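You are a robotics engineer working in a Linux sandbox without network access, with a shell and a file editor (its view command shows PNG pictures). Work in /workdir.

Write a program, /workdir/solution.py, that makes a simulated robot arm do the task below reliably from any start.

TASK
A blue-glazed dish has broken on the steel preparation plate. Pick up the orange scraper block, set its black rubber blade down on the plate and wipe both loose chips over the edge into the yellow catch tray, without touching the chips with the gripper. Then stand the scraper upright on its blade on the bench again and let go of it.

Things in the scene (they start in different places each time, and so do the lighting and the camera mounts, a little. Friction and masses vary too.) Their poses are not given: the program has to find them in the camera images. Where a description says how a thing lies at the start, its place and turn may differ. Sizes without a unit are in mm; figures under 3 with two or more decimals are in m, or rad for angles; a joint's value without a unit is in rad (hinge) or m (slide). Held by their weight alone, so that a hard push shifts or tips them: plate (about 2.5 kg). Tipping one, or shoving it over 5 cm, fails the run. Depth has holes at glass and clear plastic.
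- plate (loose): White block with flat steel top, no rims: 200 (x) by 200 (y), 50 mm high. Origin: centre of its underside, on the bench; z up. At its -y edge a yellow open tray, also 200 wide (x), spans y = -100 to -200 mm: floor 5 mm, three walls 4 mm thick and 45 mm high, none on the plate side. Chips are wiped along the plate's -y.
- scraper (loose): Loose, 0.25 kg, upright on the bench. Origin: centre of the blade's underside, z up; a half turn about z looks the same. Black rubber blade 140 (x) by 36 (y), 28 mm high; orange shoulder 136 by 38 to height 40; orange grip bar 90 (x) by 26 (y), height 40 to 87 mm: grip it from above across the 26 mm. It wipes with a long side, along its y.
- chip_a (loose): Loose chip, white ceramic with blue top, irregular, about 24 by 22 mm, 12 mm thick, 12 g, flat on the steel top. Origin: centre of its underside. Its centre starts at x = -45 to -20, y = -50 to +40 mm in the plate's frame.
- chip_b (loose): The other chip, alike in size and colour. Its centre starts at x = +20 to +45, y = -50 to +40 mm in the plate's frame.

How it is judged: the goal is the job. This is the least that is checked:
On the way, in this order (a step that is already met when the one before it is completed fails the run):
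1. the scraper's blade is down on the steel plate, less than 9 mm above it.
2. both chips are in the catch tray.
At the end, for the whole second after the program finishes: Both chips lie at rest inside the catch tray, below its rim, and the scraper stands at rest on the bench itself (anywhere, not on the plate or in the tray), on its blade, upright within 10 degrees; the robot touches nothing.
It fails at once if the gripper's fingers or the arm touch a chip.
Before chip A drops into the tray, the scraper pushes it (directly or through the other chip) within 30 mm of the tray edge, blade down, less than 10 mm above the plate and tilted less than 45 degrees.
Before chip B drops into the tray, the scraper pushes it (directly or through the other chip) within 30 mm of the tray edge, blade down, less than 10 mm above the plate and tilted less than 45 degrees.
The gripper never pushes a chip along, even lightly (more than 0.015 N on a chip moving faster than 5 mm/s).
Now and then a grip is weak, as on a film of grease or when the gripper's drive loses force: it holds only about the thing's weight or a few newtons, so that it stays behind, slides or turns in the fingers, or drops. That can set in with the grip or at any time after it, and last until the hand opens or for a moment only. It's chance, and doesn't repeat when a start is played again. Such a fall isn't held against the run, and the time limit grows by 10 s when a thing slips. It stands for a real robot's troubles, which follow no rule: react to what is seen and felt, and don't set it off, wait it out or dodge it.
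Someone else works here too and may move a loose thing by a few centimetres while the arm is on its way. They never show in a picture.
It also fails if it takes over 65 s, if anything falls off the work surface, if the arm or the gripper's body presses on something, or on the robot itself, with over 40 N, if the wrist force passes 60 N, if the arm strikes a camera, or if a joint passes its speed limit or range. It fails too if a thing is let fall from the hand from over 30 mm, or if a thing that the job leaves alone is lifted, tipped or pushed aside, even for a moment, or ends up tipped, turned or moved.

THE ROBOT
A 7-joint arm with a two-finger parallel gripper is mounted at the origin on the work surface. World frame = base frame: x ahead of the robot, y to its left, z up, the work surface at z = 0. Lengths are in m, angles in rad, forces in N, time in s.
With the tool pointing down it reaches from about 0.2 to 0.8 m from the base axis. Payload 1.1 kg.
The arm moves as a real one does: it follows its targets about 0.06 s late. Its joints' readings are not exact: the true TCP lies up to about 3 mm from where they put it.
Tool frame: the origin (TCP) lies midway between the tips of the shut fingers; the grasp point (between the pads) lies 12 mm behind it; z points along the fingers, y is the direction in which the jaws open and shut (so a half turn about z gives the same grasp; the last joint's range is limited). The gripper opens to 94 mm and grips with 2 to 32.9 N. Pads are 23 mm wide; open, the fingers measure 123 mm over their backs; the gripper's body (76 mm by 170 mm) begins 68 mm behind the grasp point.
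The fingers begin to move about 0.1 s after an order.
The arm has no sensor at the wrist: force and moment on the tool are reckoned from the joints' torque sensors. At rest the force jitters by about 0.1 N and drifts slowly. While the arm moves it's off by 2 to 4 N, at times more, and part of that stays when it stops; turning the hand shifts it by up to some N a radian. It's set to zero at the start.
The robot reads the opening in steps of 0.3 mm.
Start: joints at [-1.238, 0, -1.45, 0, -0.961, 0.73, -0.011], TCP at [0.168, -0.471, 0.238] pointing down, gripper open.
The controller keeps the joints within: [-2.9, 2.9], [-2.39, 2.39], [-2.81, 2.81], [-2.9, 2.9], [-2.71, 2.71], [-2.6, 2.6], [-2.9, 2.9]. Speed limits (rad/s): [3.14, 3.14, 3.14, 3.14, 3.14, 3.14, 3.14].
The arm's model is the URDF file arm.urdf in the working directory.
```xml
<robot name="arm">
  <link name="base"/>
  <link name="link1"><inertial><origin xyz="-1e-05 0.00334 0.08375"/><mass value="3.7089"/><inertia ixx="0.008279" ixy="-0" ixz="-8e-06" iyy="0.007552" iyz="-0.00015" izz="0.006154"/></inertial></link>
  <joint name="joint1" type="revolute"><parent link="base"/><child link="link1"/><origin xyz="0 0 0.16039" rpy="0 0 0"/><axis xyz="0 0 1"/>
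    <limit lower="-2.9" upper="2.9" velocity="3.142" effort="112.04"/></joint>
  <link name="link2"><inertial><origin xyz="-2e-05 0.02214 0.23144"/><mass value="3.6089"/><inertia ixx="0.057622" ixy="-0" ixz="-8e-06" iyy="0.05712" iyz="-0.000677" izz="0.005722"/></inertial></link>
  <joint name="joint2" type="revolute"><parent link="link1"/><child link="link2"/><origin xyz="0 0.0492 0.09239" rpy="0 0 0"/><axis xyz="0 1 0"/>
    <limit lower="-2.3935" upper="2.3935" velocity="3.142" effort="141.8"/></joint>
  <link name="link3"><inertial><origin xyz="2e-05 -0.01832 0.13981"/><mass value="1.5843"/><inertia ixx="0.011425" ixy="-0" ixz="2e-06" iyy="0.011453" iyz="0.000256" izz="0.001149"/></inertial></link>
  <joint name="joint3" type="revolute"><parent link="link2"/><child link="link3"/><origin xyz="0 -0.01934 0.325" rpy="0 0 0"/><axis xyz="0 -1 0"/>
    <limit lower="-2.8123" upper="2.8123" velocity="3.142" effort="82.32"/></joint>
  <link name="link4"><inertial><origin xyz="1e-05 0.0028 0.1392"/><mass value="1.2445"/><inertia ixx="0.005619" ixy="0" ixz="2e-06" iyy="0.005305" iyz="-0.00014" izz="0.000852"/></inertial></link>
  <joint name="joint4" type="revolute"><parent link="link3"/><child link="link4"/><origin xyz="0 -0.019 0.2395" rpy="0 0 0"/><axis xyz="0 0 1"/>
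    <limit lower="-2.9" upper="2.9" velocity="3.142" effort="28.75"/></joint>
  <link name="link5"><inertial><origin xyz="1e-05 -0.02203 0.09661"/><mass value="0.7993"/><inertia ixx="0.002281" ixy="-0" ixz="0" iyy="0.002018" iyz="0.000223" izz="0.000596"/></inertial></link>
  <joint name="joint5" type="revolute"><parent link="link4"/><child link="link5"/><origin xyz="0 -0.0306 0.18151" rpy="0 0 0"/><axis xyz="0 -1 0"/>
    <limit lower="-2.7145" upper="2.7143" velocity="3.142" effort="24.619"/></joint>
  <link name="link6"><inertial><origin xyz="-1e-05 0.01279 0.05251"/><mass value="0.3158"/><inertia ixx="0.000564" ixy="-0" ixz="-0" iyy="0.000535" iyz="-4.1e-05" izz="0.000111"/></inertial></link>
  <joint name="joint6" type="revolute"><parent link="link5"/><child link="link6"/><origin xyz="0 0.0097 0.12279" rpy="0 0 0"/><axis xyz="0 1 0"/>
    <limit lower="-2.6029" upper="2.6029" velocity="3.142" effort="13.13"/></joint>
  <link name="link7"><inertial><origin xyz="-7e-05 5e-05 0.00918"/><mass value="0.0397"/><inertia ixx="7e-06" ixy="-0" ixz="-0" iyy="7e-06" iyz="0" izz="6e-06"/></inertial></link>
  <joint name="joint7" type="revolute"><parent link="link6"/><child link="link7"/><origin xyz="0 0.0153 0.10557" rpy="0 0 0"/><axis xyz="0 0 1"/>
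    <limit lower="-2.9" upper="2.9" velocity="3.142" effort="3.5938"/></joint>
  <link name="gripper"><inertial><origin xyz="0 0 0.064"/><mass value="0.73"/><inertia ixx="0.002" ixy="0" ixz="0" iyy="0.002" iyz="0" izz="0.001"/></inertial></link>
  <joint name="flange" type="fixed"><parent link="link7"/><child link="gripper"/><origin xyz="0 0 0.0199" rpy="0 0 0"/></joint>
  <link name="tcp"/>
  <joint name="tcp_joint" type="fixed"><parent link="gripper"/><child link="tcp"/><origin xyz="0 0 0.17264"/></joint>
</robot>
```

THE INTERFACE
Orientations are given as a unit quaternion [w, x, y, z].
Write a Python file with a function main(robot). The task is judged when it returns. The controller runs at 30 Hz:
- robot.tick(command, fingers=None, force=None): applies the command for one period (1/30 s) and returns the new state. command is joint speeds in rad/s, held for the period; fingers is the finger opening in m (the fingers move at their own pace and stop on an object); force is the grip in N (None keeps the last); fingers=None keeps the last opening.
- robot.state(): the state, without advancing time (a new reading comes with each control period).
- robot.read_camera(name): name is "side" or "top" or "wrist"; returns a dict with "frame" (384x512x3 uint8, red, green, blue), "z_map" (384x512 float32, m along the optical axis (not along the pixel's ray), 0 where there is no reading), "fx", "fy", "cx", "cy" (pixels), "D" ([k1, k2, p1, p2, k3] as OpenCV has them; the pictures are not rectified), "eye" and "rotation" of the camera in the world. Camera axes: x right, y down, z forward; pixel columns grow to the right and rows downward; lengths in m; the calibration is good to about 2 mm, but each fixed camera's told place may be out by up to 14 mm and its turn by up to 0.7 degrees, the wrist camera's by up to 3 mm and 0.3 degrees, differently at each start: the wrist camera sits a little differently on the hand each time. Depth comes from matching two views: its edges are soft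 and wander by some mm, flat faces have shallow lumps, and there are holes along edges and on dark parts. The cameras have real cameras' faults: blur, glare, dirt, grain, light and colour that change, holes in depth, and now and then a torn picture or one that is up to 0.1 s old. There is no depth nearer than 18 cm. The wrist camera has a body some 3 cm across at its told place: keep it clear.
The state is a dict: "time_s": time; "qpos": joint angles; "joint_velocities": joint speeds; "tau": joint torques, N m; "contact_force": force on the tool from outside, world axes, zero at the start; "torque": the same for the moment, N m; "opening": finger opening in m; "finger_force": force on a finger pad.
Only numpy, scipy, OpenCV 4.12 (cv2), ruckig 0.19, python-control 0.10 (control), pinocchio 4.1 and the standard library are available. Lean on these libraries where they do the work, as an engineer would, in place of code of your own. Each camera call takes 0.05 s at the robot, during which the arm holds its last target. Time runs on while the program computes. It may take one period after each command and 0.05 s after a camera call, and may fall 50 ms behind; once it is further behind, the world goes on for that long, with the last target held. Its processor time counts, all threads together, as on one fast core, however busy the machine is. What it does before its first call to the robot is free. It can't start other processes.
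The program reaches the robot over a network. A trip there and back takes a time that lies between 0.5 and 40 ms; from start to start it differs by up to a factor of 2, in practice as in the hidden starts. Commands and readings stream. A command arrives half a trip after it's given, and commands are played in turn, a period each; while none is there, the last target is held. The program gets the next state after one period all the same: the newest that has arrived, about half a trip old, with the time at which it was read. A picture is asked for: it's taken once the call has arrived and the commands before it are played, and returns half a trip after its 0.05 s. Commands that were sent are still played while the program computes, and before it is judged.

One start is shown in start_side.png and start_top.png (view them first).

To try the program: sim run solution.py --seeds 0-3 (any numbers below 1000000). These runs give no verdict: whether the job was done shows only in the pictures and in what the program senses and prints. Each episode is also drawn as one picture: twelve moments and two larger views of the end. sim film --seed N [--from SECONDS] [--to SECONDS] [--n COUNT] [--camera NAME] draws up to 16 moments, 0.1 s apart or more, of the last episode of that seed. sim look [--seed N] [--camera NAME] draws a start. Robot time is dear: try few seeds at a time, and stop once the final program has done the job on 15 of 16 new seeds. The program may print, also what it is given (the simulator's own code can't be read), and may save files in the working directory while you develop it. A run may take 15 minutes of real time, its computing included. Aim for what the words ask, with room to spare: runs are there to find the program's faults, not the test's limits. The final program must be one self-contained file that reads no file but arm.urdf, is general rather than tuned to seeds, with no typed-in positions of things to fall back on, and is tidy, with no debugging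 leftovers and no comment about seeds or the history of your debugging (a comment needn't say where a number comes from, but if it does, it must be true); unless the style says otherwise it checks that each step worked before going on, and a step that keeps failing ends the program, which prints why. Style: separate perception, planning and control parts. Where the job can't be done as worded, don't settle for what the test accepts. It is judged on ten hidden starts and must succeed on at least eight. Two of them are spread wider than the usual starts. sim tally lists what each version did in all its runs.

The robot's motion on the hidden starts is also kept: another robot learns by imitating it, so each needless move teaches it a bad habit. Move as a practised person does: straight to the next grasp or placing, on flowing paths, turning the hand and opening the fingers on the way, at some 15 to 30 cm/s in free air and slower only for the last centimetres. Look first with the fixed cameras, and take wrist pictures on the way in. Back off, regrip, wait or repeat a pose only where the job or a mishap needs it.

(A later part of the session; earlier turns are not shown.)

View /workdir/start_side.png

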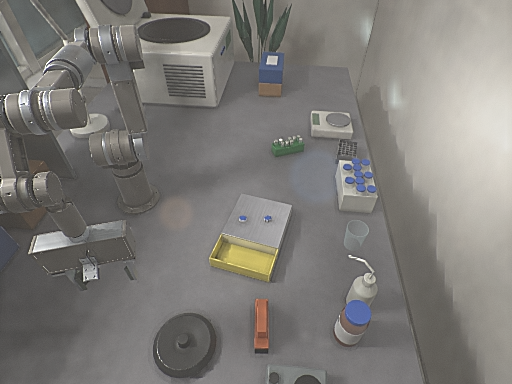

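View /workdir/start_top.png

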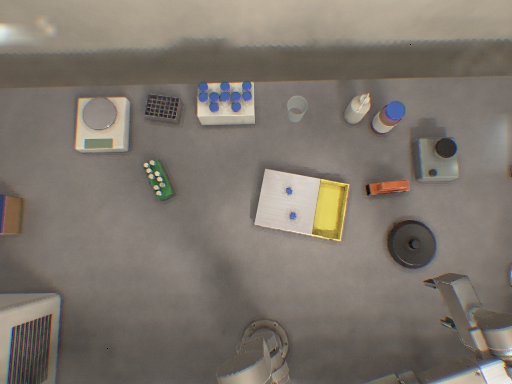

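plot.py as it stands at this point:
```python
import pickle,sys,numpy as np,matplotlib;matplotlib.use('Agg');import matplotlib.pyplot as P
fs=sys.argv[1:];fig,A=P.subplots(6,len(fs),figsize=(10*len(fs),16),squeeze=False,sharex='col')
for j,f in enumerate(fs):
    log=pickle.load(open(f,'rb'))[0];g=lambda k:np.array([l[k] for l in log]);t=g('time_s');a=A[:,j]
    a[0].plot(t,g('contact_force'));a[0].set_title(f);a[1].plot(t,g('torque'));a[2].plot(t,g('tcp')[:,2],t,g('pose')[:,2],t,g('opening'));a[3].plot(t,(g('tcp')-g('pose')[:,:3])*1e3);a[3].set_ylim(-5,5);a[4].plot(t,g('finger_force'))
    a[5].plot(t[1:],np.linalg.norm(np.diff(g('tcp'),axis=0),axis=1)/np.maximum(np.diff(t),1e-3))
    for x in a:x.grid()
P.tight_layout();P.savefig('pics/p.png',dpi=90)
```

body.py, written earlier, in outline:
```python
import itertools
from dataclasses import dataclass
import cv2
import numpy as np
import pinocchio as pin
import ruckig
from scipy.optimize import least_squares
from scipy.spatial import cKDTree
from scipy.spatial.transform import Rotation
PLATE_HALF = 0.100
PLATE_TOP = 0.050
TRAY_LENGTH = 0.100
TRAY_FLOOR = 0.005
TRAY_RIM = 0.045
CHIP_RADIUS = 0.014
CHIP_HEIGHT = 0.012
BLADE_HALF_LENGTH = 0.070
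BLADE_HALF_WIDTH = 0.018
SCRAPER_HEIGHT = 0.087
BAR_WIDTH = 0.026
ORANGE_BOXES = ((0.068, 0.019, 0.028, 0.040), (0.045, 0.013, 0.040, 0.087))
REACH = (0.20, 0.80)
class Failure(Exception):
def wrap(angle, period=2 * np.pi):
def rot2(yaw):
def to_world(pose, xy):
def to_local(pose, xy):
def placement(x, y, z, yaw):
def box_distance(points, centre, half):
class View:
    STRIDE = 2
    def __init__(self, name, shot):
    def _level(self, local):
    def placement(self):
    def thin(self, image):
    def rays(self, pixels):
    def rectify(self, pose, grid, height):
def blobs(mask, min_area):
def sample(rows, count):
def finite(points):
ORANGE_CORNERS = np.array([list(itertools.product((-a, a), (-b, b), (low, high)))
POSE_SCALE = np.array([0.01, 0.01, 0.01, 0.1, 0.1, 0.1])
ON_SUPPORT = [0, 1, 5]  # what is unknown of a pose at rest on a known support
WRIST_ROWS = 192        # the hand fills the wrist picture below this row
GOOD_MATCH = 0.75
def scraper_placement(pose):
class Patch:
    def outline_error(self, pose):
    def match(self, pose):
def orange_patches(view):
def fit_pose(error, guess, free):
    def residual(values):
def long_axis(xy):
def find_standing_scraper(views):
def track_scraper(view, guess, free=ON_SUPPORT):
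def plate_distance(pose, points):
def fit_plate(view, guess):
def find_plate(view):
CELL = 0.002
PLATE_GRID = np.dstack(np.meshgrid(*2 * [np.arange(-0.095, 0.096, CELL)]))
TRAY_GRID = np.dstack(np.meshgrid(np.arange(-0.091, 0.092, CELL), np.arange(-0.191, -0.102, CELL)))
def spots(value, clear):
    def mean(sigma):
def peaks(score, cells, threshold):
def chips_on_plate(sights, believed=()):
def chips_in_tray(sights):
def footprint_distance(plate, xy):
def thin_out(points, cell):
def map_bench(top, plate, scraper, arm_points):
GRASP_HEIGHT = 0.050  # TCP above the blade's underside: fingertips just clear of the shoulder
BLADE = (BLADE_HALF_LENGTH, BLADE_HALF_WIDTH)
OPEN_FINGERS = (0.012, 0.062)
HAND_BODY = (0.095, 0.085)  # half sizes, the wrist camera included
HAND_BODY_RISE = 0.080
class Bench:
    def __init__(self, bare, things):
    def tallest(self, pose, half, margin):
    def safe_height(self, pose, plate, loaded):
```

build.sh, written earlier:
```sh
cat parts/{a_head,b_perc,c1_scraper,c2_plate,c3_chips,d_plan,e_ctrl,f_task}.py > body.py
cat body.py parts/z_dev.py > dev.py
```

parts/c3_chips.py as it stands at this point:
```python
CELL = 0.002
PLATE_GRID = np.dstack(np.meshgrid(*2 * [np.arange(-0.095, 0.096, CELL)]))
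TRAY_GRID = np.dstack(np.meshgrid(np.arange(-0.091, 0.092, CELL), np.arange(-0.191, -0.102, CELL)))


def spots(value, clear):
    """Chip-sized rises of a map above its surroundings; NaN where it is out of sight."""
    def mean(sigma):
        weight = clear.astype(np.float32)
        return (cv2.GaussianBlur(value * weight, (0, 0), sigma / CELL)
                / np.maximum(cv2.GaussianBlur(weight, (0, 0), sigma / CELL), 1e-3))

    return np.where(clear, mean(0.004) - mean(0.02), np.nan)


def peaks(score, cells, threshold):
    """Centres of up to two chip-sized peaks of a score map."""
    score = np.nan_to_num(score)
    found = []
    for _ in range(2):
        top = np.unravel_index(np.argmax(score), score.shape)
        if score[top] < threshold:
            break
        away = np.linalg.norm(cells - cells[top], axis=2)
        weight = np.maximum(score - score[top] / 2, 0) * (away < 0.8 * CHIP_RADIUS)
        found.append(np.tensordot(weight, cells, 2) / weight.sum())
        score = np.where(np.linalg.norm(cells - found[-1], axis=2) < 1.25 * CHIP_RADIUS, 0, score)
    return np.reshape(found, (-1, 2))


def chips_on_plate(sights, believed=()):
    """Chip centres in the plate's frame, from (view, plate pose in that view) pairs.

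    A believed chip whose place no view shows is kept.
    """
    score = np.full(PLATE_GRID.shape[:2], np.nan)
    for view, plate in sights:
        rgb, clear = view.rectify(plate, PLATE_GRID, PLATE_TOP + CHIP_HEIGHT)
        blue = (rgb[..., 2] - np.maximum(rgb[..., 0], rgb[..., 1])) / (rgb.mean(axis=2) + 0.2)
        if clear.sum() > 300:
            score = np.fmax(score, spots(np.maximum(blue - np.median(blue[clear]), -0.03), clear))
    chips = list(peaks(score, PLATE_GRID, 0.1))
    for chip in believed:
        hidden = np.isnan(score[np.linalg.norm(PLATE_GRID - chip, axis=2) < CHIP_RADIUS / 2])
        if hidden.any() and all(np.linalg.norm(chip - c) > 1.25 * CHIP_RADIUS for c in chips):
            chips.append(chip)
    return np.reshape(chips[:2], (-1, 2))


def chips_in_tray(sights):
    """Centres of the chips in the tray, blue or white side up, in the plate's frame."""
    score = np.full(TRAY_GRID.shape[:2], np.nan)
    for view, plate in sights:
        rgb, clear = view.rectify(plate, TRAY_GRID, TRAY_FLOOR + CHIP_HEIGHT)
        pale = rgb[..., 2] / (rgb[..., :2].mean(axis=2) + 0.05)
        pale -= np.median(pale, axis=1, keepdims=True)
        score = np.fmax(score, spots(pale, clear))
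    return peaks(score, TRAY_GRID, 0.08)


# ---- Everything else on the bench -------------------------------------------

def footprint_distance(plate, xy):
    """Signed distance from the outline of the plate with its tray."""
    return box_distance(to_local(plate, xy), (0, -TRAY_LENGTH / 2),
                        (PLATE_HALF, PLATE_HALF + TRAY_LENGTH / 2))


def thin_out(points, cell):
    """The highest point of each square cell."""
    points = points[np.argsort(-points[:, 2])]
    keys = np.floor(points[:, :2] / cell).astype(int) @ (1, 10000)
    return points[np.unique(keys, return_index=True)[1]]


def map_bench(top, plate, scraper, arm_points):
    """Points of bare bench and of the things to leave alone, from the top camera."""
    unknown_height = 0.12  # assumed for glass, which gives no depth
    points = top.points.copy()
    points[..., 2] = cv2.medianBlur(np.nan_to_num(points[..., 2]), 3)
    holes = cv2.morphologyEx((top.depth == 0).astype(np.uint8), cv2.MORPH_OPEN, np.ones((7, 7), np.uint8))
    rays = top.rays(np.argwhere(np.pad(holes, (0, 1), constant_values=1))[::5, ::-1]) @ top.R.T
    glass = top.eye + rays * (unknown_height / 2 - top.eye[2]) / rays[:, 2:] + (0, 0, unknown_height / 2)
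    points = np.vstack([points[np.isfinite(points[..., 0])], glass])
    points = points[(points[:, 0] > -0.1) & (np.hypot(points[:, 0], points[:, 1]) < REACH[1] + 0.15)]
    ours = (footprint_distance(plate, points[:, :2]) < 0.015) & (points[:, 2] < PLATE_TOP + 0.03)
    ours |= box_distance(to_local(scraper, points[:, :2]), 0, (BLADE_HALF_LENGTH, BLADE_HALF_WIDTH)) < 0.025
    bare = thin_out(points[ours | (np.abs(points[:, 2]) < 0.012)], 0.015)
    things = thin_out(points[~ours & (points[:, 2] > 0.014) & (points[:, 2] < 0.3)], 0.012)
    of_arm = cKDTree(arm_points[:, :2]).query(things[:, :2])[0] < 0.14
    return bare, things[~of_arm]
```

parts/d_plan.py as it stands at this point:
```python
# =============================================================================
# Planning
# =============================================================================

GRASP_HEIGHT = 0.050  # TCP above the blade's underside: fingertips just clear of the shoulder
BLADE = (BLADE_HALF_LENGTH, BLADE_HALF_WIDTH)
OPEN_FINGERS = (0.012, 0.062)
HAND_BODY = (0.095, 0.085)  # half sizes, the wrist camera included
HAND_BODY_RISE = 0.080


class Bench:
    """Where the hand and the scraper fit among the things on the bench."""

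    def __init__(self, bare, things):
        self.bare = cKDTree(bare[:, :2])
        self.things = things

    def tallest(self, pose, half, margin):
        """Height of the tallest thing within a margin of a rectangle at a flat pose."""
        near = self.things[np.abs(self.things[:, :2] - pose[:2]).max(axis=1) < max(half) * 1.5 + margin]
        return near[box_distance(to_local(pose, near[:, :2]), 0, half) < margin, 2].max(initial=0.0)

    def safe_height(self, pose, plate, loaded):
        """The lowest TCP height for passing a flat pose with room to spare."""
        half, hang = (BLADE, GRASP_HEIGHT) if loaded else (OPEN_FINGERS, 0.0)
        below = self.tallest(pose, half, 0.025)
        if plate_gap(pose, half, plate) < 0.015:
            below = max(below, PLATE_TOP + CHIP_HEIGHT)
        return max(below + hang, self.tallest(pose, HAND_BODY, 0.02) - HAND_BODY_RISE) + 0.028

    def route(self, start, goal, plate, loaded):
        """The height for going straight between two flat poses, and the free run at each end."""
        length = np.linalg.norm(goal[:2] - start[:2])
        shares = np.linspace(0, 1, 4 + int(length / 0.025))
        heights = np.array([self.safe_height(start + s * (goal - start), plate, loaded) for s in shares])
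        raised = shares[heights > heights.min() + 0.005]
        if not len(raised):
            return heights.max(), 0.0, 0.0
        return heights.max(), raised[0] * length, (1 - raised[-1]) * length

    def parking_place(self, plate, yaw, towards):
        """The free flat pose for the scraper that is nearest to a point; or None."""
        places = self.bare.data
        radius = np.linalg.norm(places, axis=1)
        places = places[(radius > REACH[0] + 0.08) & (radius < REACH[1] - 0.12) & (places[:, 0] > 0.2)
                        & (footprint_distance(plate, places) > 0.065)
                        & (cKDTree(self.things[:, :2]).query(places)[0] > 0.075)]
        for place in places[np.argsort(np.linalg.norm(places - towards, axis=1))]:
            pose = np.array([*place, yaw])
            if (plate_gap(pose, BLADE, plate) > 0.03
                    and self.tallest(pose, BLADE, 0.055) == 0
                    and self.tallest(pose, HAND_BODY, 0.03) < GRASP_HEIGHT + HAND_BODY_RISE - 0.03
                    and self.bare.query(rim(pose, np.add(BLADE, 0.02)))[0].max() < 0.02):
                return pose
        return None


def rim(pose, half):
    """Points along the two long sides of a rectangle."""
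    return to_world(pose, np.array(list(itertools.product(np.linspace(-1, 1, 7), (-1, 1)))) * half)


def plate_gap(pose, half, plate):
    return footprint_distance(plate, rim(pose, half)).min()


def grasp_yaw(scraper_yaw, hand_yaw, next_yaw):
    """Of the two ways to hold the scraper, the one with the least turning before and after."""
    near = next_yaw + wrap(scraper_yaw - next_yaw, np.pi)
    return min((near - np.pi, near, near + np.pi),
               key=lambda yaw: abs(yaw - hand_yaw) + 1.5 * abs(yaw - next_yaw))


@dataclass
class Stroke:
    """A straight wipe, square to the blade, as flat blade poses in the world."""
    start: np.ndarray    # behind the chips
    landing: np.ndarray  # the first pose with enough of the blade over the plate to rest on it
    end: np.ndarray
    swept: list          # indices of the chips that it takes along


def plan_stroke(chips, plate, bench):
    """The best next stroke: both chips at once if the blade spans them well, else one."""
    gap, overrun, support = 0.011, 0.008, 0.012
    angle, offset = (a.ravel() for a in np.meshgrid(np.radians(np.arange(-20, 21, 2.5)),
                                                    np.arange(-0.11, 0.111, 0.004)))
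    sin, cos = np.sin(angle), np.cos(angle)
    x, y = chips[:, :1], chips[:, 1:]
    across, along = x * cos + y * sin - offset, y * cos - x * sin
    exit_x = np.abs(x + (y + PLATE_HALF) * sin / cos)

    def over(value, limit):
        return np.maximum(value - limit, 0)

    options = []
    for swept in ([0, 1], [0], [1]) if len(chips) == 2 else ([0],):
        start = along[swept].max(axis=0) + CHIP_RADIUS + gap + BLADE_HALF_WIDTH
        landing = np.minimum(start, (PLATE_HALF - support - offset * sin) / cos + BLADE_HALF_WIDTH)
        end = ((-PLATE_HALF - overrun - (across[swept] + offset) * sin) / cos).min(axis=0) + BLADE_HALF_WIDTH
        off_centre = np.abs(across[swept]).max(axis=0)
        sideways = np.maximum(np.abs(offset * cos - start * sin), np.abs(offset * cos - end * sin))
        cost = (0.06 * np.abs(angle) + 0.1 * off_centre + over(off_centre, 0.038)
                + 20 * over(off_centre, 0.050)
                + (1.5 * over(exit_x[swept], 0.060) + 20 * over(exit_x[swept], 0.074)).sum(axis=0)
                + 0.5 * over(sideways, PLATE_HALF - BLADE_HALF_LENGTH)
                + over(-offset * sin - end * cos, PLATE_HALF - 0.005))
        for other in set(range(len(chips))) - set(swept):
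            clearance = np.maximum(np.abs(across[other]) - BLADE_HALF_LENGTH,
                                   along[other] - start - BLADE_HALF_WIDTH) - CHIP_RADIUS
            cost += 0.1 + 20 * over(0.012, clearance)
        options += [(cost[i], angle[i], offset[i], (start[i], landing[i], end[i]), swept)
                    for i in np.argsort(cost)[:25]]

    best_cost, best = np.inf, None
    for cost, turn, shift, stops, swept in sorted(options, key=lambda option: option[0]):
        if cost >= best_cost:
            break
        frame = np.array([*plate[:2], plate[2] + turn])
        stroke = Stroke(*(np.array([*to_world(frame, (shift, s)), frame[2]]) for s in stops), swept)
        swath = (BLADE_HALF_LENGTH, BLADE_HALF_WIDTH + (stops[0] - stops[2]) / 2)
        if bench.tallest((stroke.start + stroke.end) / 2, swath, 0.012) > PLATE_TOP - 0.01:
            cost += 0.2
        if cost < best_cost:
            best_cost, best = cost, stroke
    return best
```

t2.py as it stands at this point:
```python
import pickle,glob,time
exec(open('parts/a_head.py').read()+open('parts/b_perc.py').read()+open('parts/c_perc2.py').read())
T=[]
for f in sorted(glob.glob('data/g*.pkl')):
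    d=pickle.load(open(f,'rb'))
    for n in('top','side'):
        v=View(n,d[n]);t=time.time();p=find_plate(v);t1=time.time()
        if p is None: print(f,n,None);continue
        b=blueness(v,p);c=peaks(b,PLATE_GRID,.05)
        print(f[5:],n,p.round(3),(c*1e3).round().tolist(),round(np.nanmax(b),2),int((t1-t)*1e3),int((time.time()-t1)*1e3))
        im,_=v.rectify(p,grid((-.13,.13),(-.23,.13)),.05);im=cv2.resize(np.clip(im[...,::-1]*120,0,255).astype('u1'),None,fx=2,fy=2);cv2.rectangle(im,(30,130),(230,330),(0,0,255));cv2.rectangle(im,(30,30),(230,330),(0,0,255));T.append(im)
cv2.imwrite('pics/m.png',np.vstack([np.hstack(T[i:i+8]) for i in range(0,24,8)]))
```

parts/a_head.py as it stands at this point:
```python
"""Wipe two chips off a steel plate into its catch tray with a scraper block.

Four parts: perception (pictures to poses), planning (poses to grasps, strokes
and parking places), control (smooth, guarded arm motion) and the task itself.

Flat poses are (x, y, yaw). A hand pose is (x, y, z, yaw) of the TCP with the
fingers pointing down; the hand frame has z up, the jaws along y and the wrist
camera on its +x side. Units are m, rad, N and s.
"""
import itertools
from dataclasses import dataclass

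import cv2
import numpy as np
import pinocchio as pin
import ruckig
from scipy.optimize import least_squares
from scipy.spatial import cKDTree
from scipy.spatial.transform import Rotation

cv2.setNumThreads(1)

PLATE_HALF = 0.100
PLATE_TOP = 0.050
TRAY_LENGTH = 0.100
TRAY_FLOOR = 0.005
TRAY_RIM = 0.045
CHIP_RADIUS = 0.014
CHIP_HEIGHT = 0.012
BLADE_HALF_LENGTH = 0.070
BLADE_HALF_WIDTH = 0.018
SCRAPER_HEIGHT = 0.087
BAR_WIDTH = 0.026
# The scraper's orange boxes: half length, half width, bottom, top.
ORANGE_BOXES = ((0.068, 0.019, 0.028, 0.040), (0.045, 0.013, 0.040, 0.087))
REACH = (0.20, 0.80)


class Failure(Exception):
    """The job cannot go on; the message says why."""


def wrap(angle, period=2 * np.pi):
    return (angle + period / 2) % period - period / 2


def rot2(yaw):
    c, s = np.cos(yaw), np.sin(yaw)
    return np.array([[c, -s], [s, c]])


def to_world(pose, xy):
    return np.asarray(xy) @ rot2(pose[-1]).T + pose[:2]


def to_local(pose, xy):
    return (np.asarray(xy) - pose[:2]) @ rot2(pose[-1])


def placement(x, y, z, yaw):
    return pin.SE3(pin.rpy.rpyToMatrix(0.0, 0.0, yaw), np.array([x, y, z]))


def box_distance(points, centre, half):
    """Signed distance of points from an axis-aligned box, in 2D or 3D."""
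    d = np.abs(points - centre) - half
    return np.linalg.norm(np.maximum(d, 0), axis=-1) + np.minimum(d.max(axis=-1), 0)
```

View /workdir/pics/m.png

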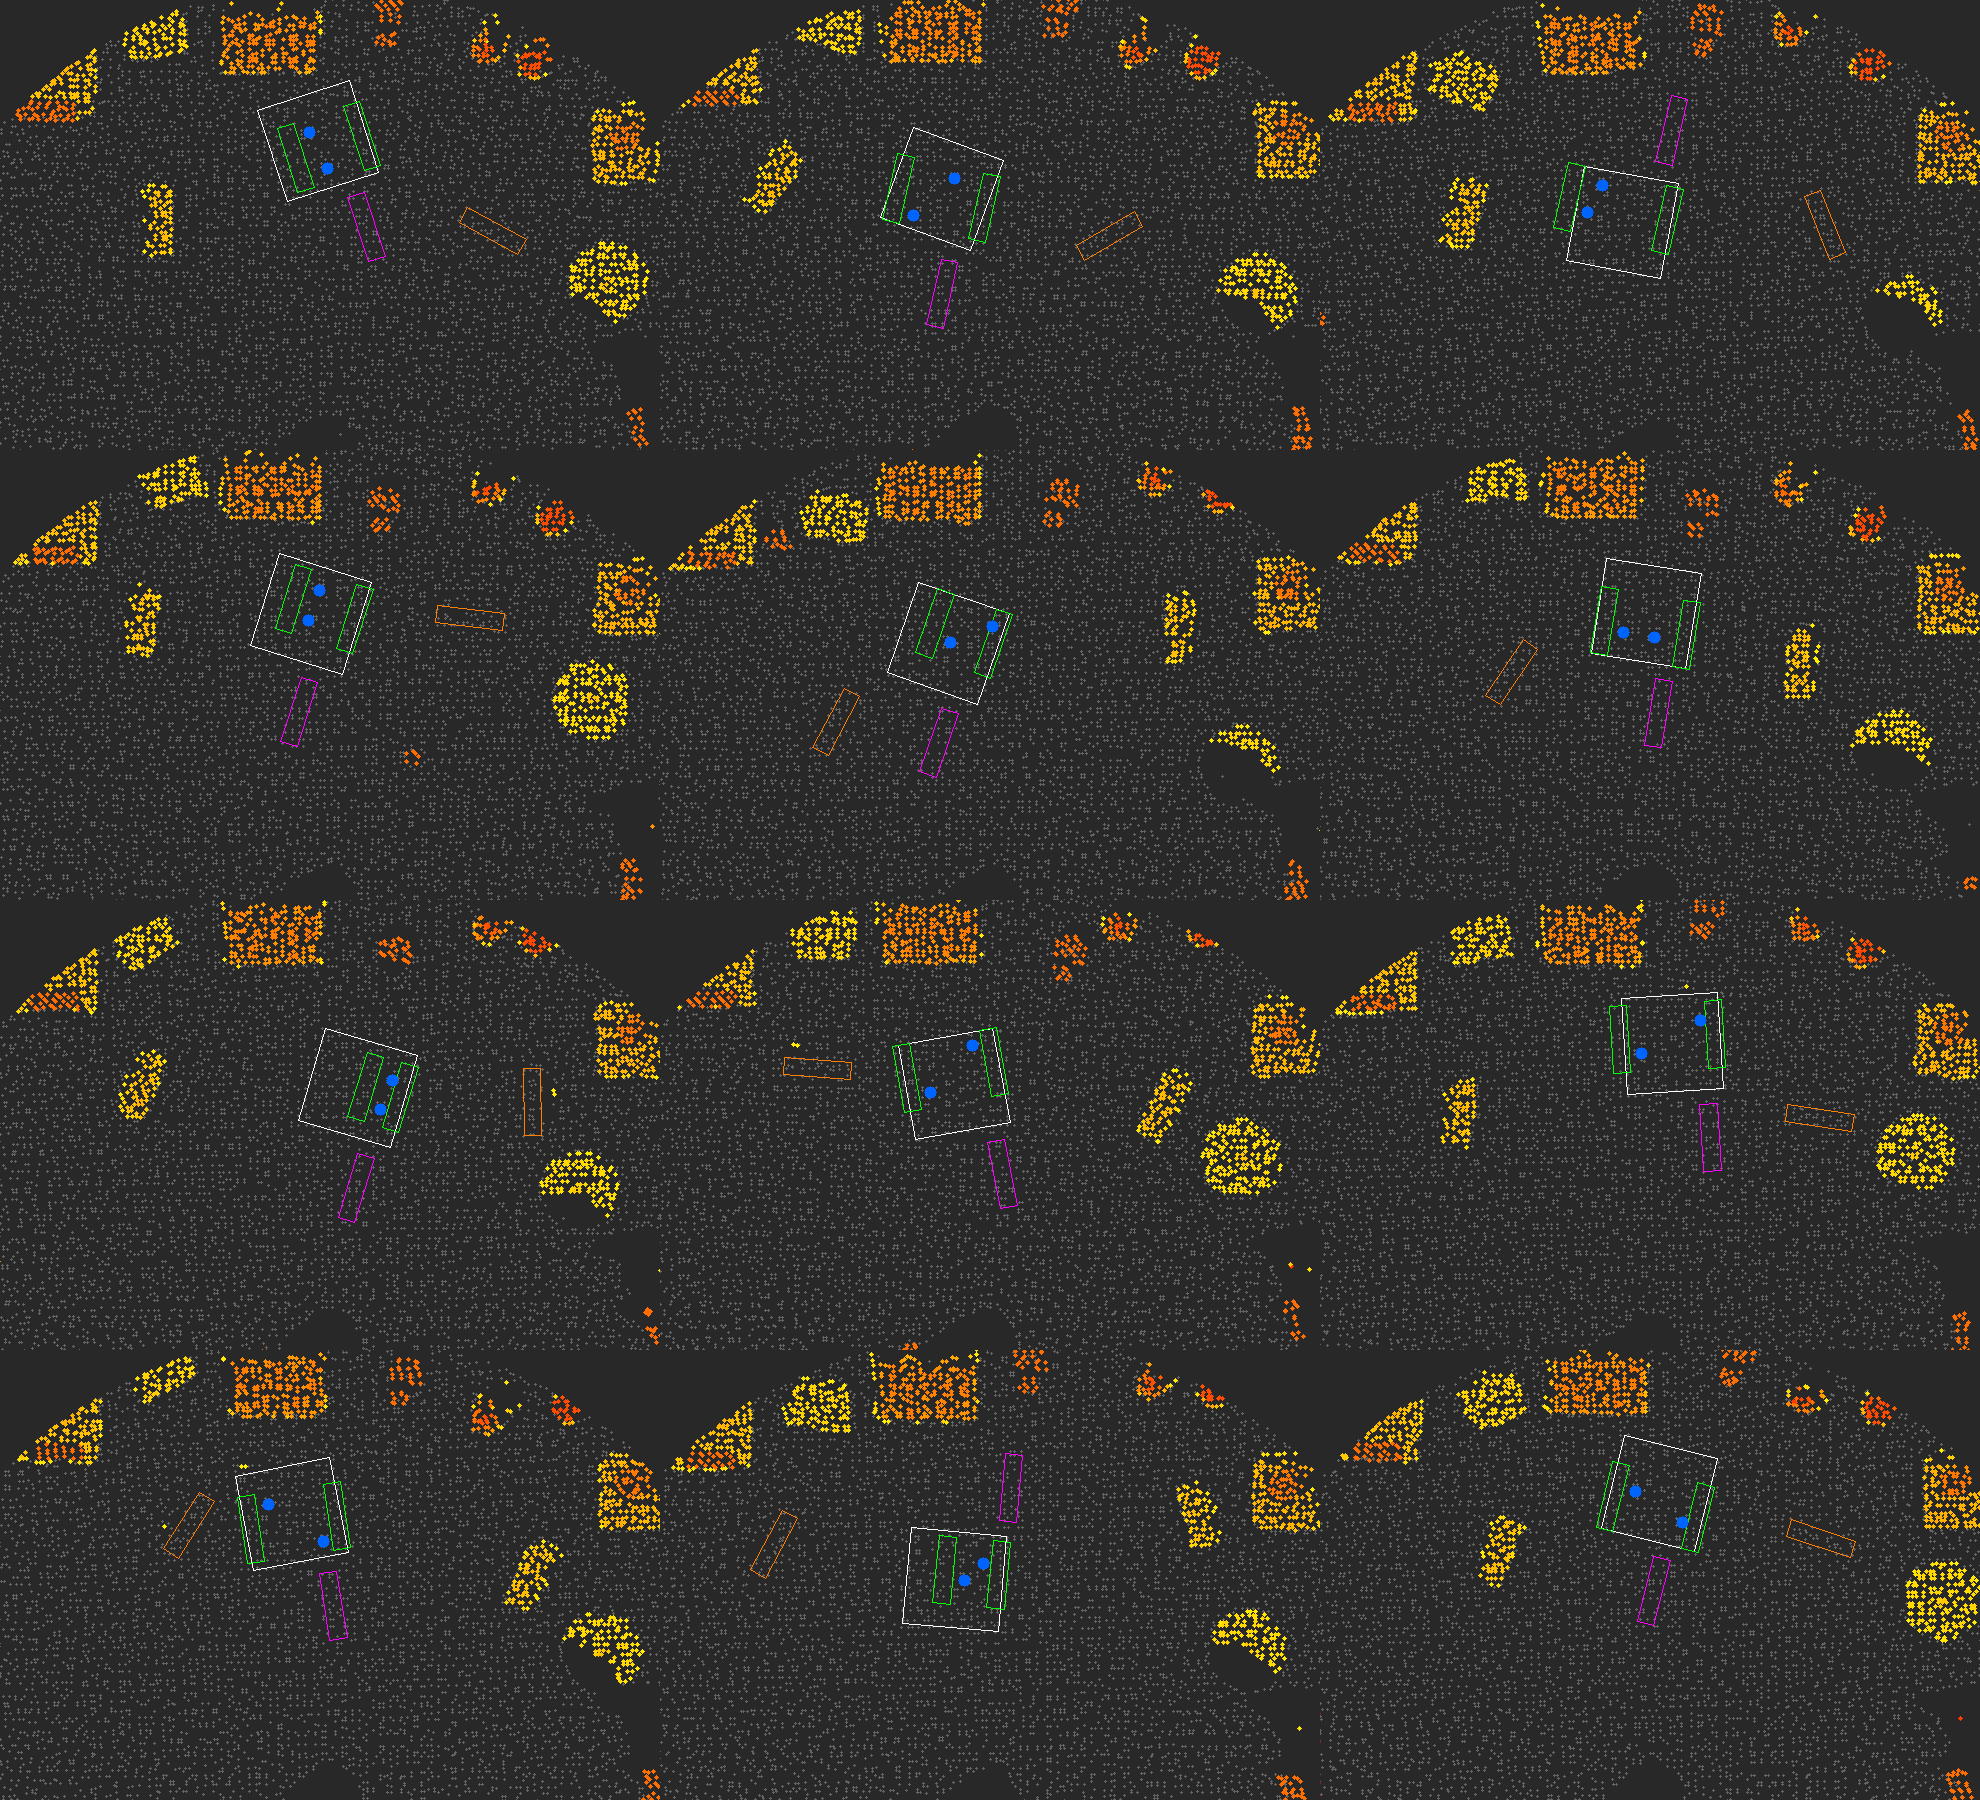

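```bash
cd /workdir; python3 - <<'E'
s=open('parts/c3_chips.py').read()
s=s[:s.index('def map_bench')]+'''def glass_points(top):
    """Glass shows only as a large hole in the depth; it is taken to be tall."""
    height = 0.12
    holes = cv2.morphologyEx((top.depth == 0).astype(np.uint8), cv2.MORPH_OPEN, np.ones((7, 7), np.uint8))
    if not holes.any():
        return np.empty((0, 3))
    rays = top.rays(np.argwhere(holes)[::5, ::-1]) @ top.R.T
    return top.eye + rays * (height / 2 - top.eye[2]) / rays[:, 2:] + (0, 0, height / 2)


def map_bench(top, plate, scraper, skeleton):
    """Points of bare bench and of the things to leave alone, from the top camera."""
    points = top.points.copy()
    points[..., 2] = cv2.medianBlur(np.nan_to_num(points[..., 2]), 3)
    points = np.vstack([points[np.isfinite(points[..., 0])], glass_points(top)])
    points = points[(points[:, 0] > -0.1) & (np.hypot(points[:, 0], points[:, 1]) < REACH[1] + 0.15)]
    ours = (footprint_distance(plate, points[:, :2]) < 0.018) & (points[:, 2] < PLATE_TOP + 0.03)
    ours |= box_distance(to_local(scraper, points[:, :2]), 0, BLADE) < 0.025
    bare = thin_out(points[ours | (np.abs(points[:, 2]) < 0.012)], 0.015)
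    things = thin_out(points[~ours & (points[:, 2] > 0.014) & (points[:, 2] < 0.3)], 0.012)
    things = things[cKDTree(skeleton).query(things)[0] > 0.15]
    stray = cKDTree(things[:, :2]).query(things[:, :2], k=4)[0][:, -1] > 0.025
    return bare, things[~stray]


'''
open('parts/c3_chips.py','w').write(s)
s=open('parts/d_plan.py').read().replace("BLADE = (BLADE_HALF_LENGTH, BLADE_HALF_WIDTH)\n","");open('parts/d_plan.py','w').write(s)
s=open('parts/a_head.py').read().replace("SCRAPER_HEIGHT =","BLADE = (BLADE_HALF_LENGTH, BLADE_HALF_WIDTH)\nSCRAPER_HEIGHT =");open('parts/a_head.py','w').write(s)
E
bash build.sh; sim run dev.py --seeds 0,4,7
```

```text
seed 0: ran (13.4 s, 0.28 s of it while the program computed)
  peaks (forces smoothed over 0.04 s; joint_speed as a share of its limit): {'wrist_N': 18.83, 'joint_speed': 0.2}
  printed:
      0.0 s  DBG [ 0.427 -0.248  0.     0.     0.     2.097] [ 0.523  0.101 -0.353] [[0.03, -0.017], [-0.072, 0.037]]
      1.6 s  DBG seen [-0.0087  0.0029  0.      0.      0.      0.0061]
      1.9 s  DBG seen [-0.0004 -0.0008  0.      0.      0.      0.0165]
      2.9 s  scraper gripped
      5.1 s  DBG grip unseen
      5.1 s  DBG plate [ 0.5062  0.1007 -0.342 ] chips [[0.03, -0.016], [-0.071, 0.037]] off 0.0150 2 turn 0.09 [0, 1]
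      6.2 s  DBG touch -9.069776296947996e-05
      8.5 s  wiped 2 of the chips
      9.7 s  DBG grip [-0.0016  0.     -0.0026  0.      0.0023  0.    ] sag 0.0028
     11.0 s  DBG touch -0.00010458416168490636
     11.9 s  scraper set down
     11.9 s  DBG tray [[-0.007, -0.122], [0.021, -0.109]] plate [] [0.31264992 0.13972694 0.         0.         0.         2.8632062 ]
    347590
seed 4: ran (12.97 s, 0.28 s of it while the program computed)
  peaks (forces smoothed over 0.04 s; joint_speed as a share of its limit): {'wrist_N': 17.04, 'joint_speed': 0.27}
  printed:
      0.0 s  DBG [ 0.568 -0.291  0.     0.     0.     1.458] [ 0.576  0.041 -0.306] [[0.051, -0.002], [-0.015, 0.001]]
      1.9 s  DBG seen [-0.0003 -0.0008  0.      0.      0.      0.0228]
      2.2 s  DBG seen [ 0.0023  0.0004  0.      0.      0.     -0.0237]
      3.2 s  scraper gripped
      5.1 s  DBG grip unseen
      5.1 s  DBG plate [ 0.5771  0.0392 -0.2919] chips [[-0.014, 0.002], [0.05, -0.003]] off 0.0006 2 turn 0.00 [0, 1]
      6.2 s  DBG touch -5.296452669549534e-05
      7.9 s  wiped 2 of the chips
      9.2 s  DBG grip [-0.004   0.     -0.0018  0.     -0.0227  0.    ] sag 0.0034
     10.5 s  DBG touch -4.542535319942975e-05
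     11.5 s  scraper set down
     11.5 s  DBG tray [[0.022, -0.13], [-0.039, -0.116]] plate [] [0.38041555 0.06778585 0.         0.         0.         2.83143131]
    322887
seed 7: ran (13.83 s, 0.24 s of it while the program computed)
  peaks (forces smoothed over 0.04 s; joint_speed as a share of its limit): {'wrist_N': 7.22, 'joint_speed': 0.31}
  printed:
      0.0 s  DBG [ 0.45  -0.363  0.     0.     0.    -2.754] [ 0.455  0.059 -0.186] [[0.067, 0.054], [0.006, 0.076]]
      1.4 s  DBG seen [ 0.0034  0.0019  0.      0.      0.     -0.0237]
      1.8 s  DBG seen [-0.     -0.0016  0.      0.      0.      0.0137]
      2.7 s  scraper gripped
      5.2 s  DBG grip [ 0.0022  0.     -0.001   0.     -0.0674  0.    ] sag 0.0058
      5.2 s  DBG plate [ 0.4637  0.06   -0.1894] chips [[0.069, 0.053], [0.009, 0.073]] off 0.0137 2 turn -0.09 [0, 1]
      6.5 s  DBG touch -0.00019055841087660397
      8.9 s  wiped 2 of the chips
     10.1 s  DBG grip unseen
     11.4 s  DBG touch -0.00013520820292978186
     12.4 s  scraper set down
     12.4 s  DBG tray [[-0.037, -0.121], [0.026, -0.119]] plate [] [ 0.65262068 -0.01337546  0.          0.          0.          2.87663923]
    314975
seed 0 drawn, picture: /workdir/pics/film_17_0.png
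seed 4 drawn, picture: /workdir/pics/film_17_4.png
seed 7 drawn, picture: /workdir/pics/film_17_7.png
3 run
```

```bash
cd /workdir; python3 plot.py data/r_347590.pkl data/r_314975.pkl; cat > zoom.py <<'E'
import pickle,sys
from body import *
T=[]
for f in sys.argv[1:]:
    log,pics=pickle.load(open(f,'rb'))[:2]
    for n,_,s,st,pose in pics[2:]:
        if n!='side':continue
        v=View(n,s);p=v.placement.actInv(pose[:3]-[0,0,.03]);u=(v.K@p/p[2]).astype(int)
        im=np.pad(s['frame'][...,::-1],((80,80),(80,80),(0,0)))[u[1]+20:u[1]+140,u[0]+20:u[0]+140];im=cv2.resize(im,None,fx=4,fy=4)
        m=cv2.resize(np.pad(v.orange,80)[u[1]+20:u[1]+140,u[0]+20:u[0]+140].astype('u1'),None,fx=4,fy=4,interpolation=0)
        cv2.drawContours(im,cv2.findContours(m,0,1)[0],-1,(0,255,0));T.append(im)
while len(T)%3:T.append(T[0]*0)
cv2.imwrite('pics/a.png',np.vstack([np.hstack(T[i:i+3]) for i in range(0,len(T),3)]))
E
python3 zoom.py data/r_*.pkl
```

View /workdir/pics/p.png

View /workdir/pics/a.png

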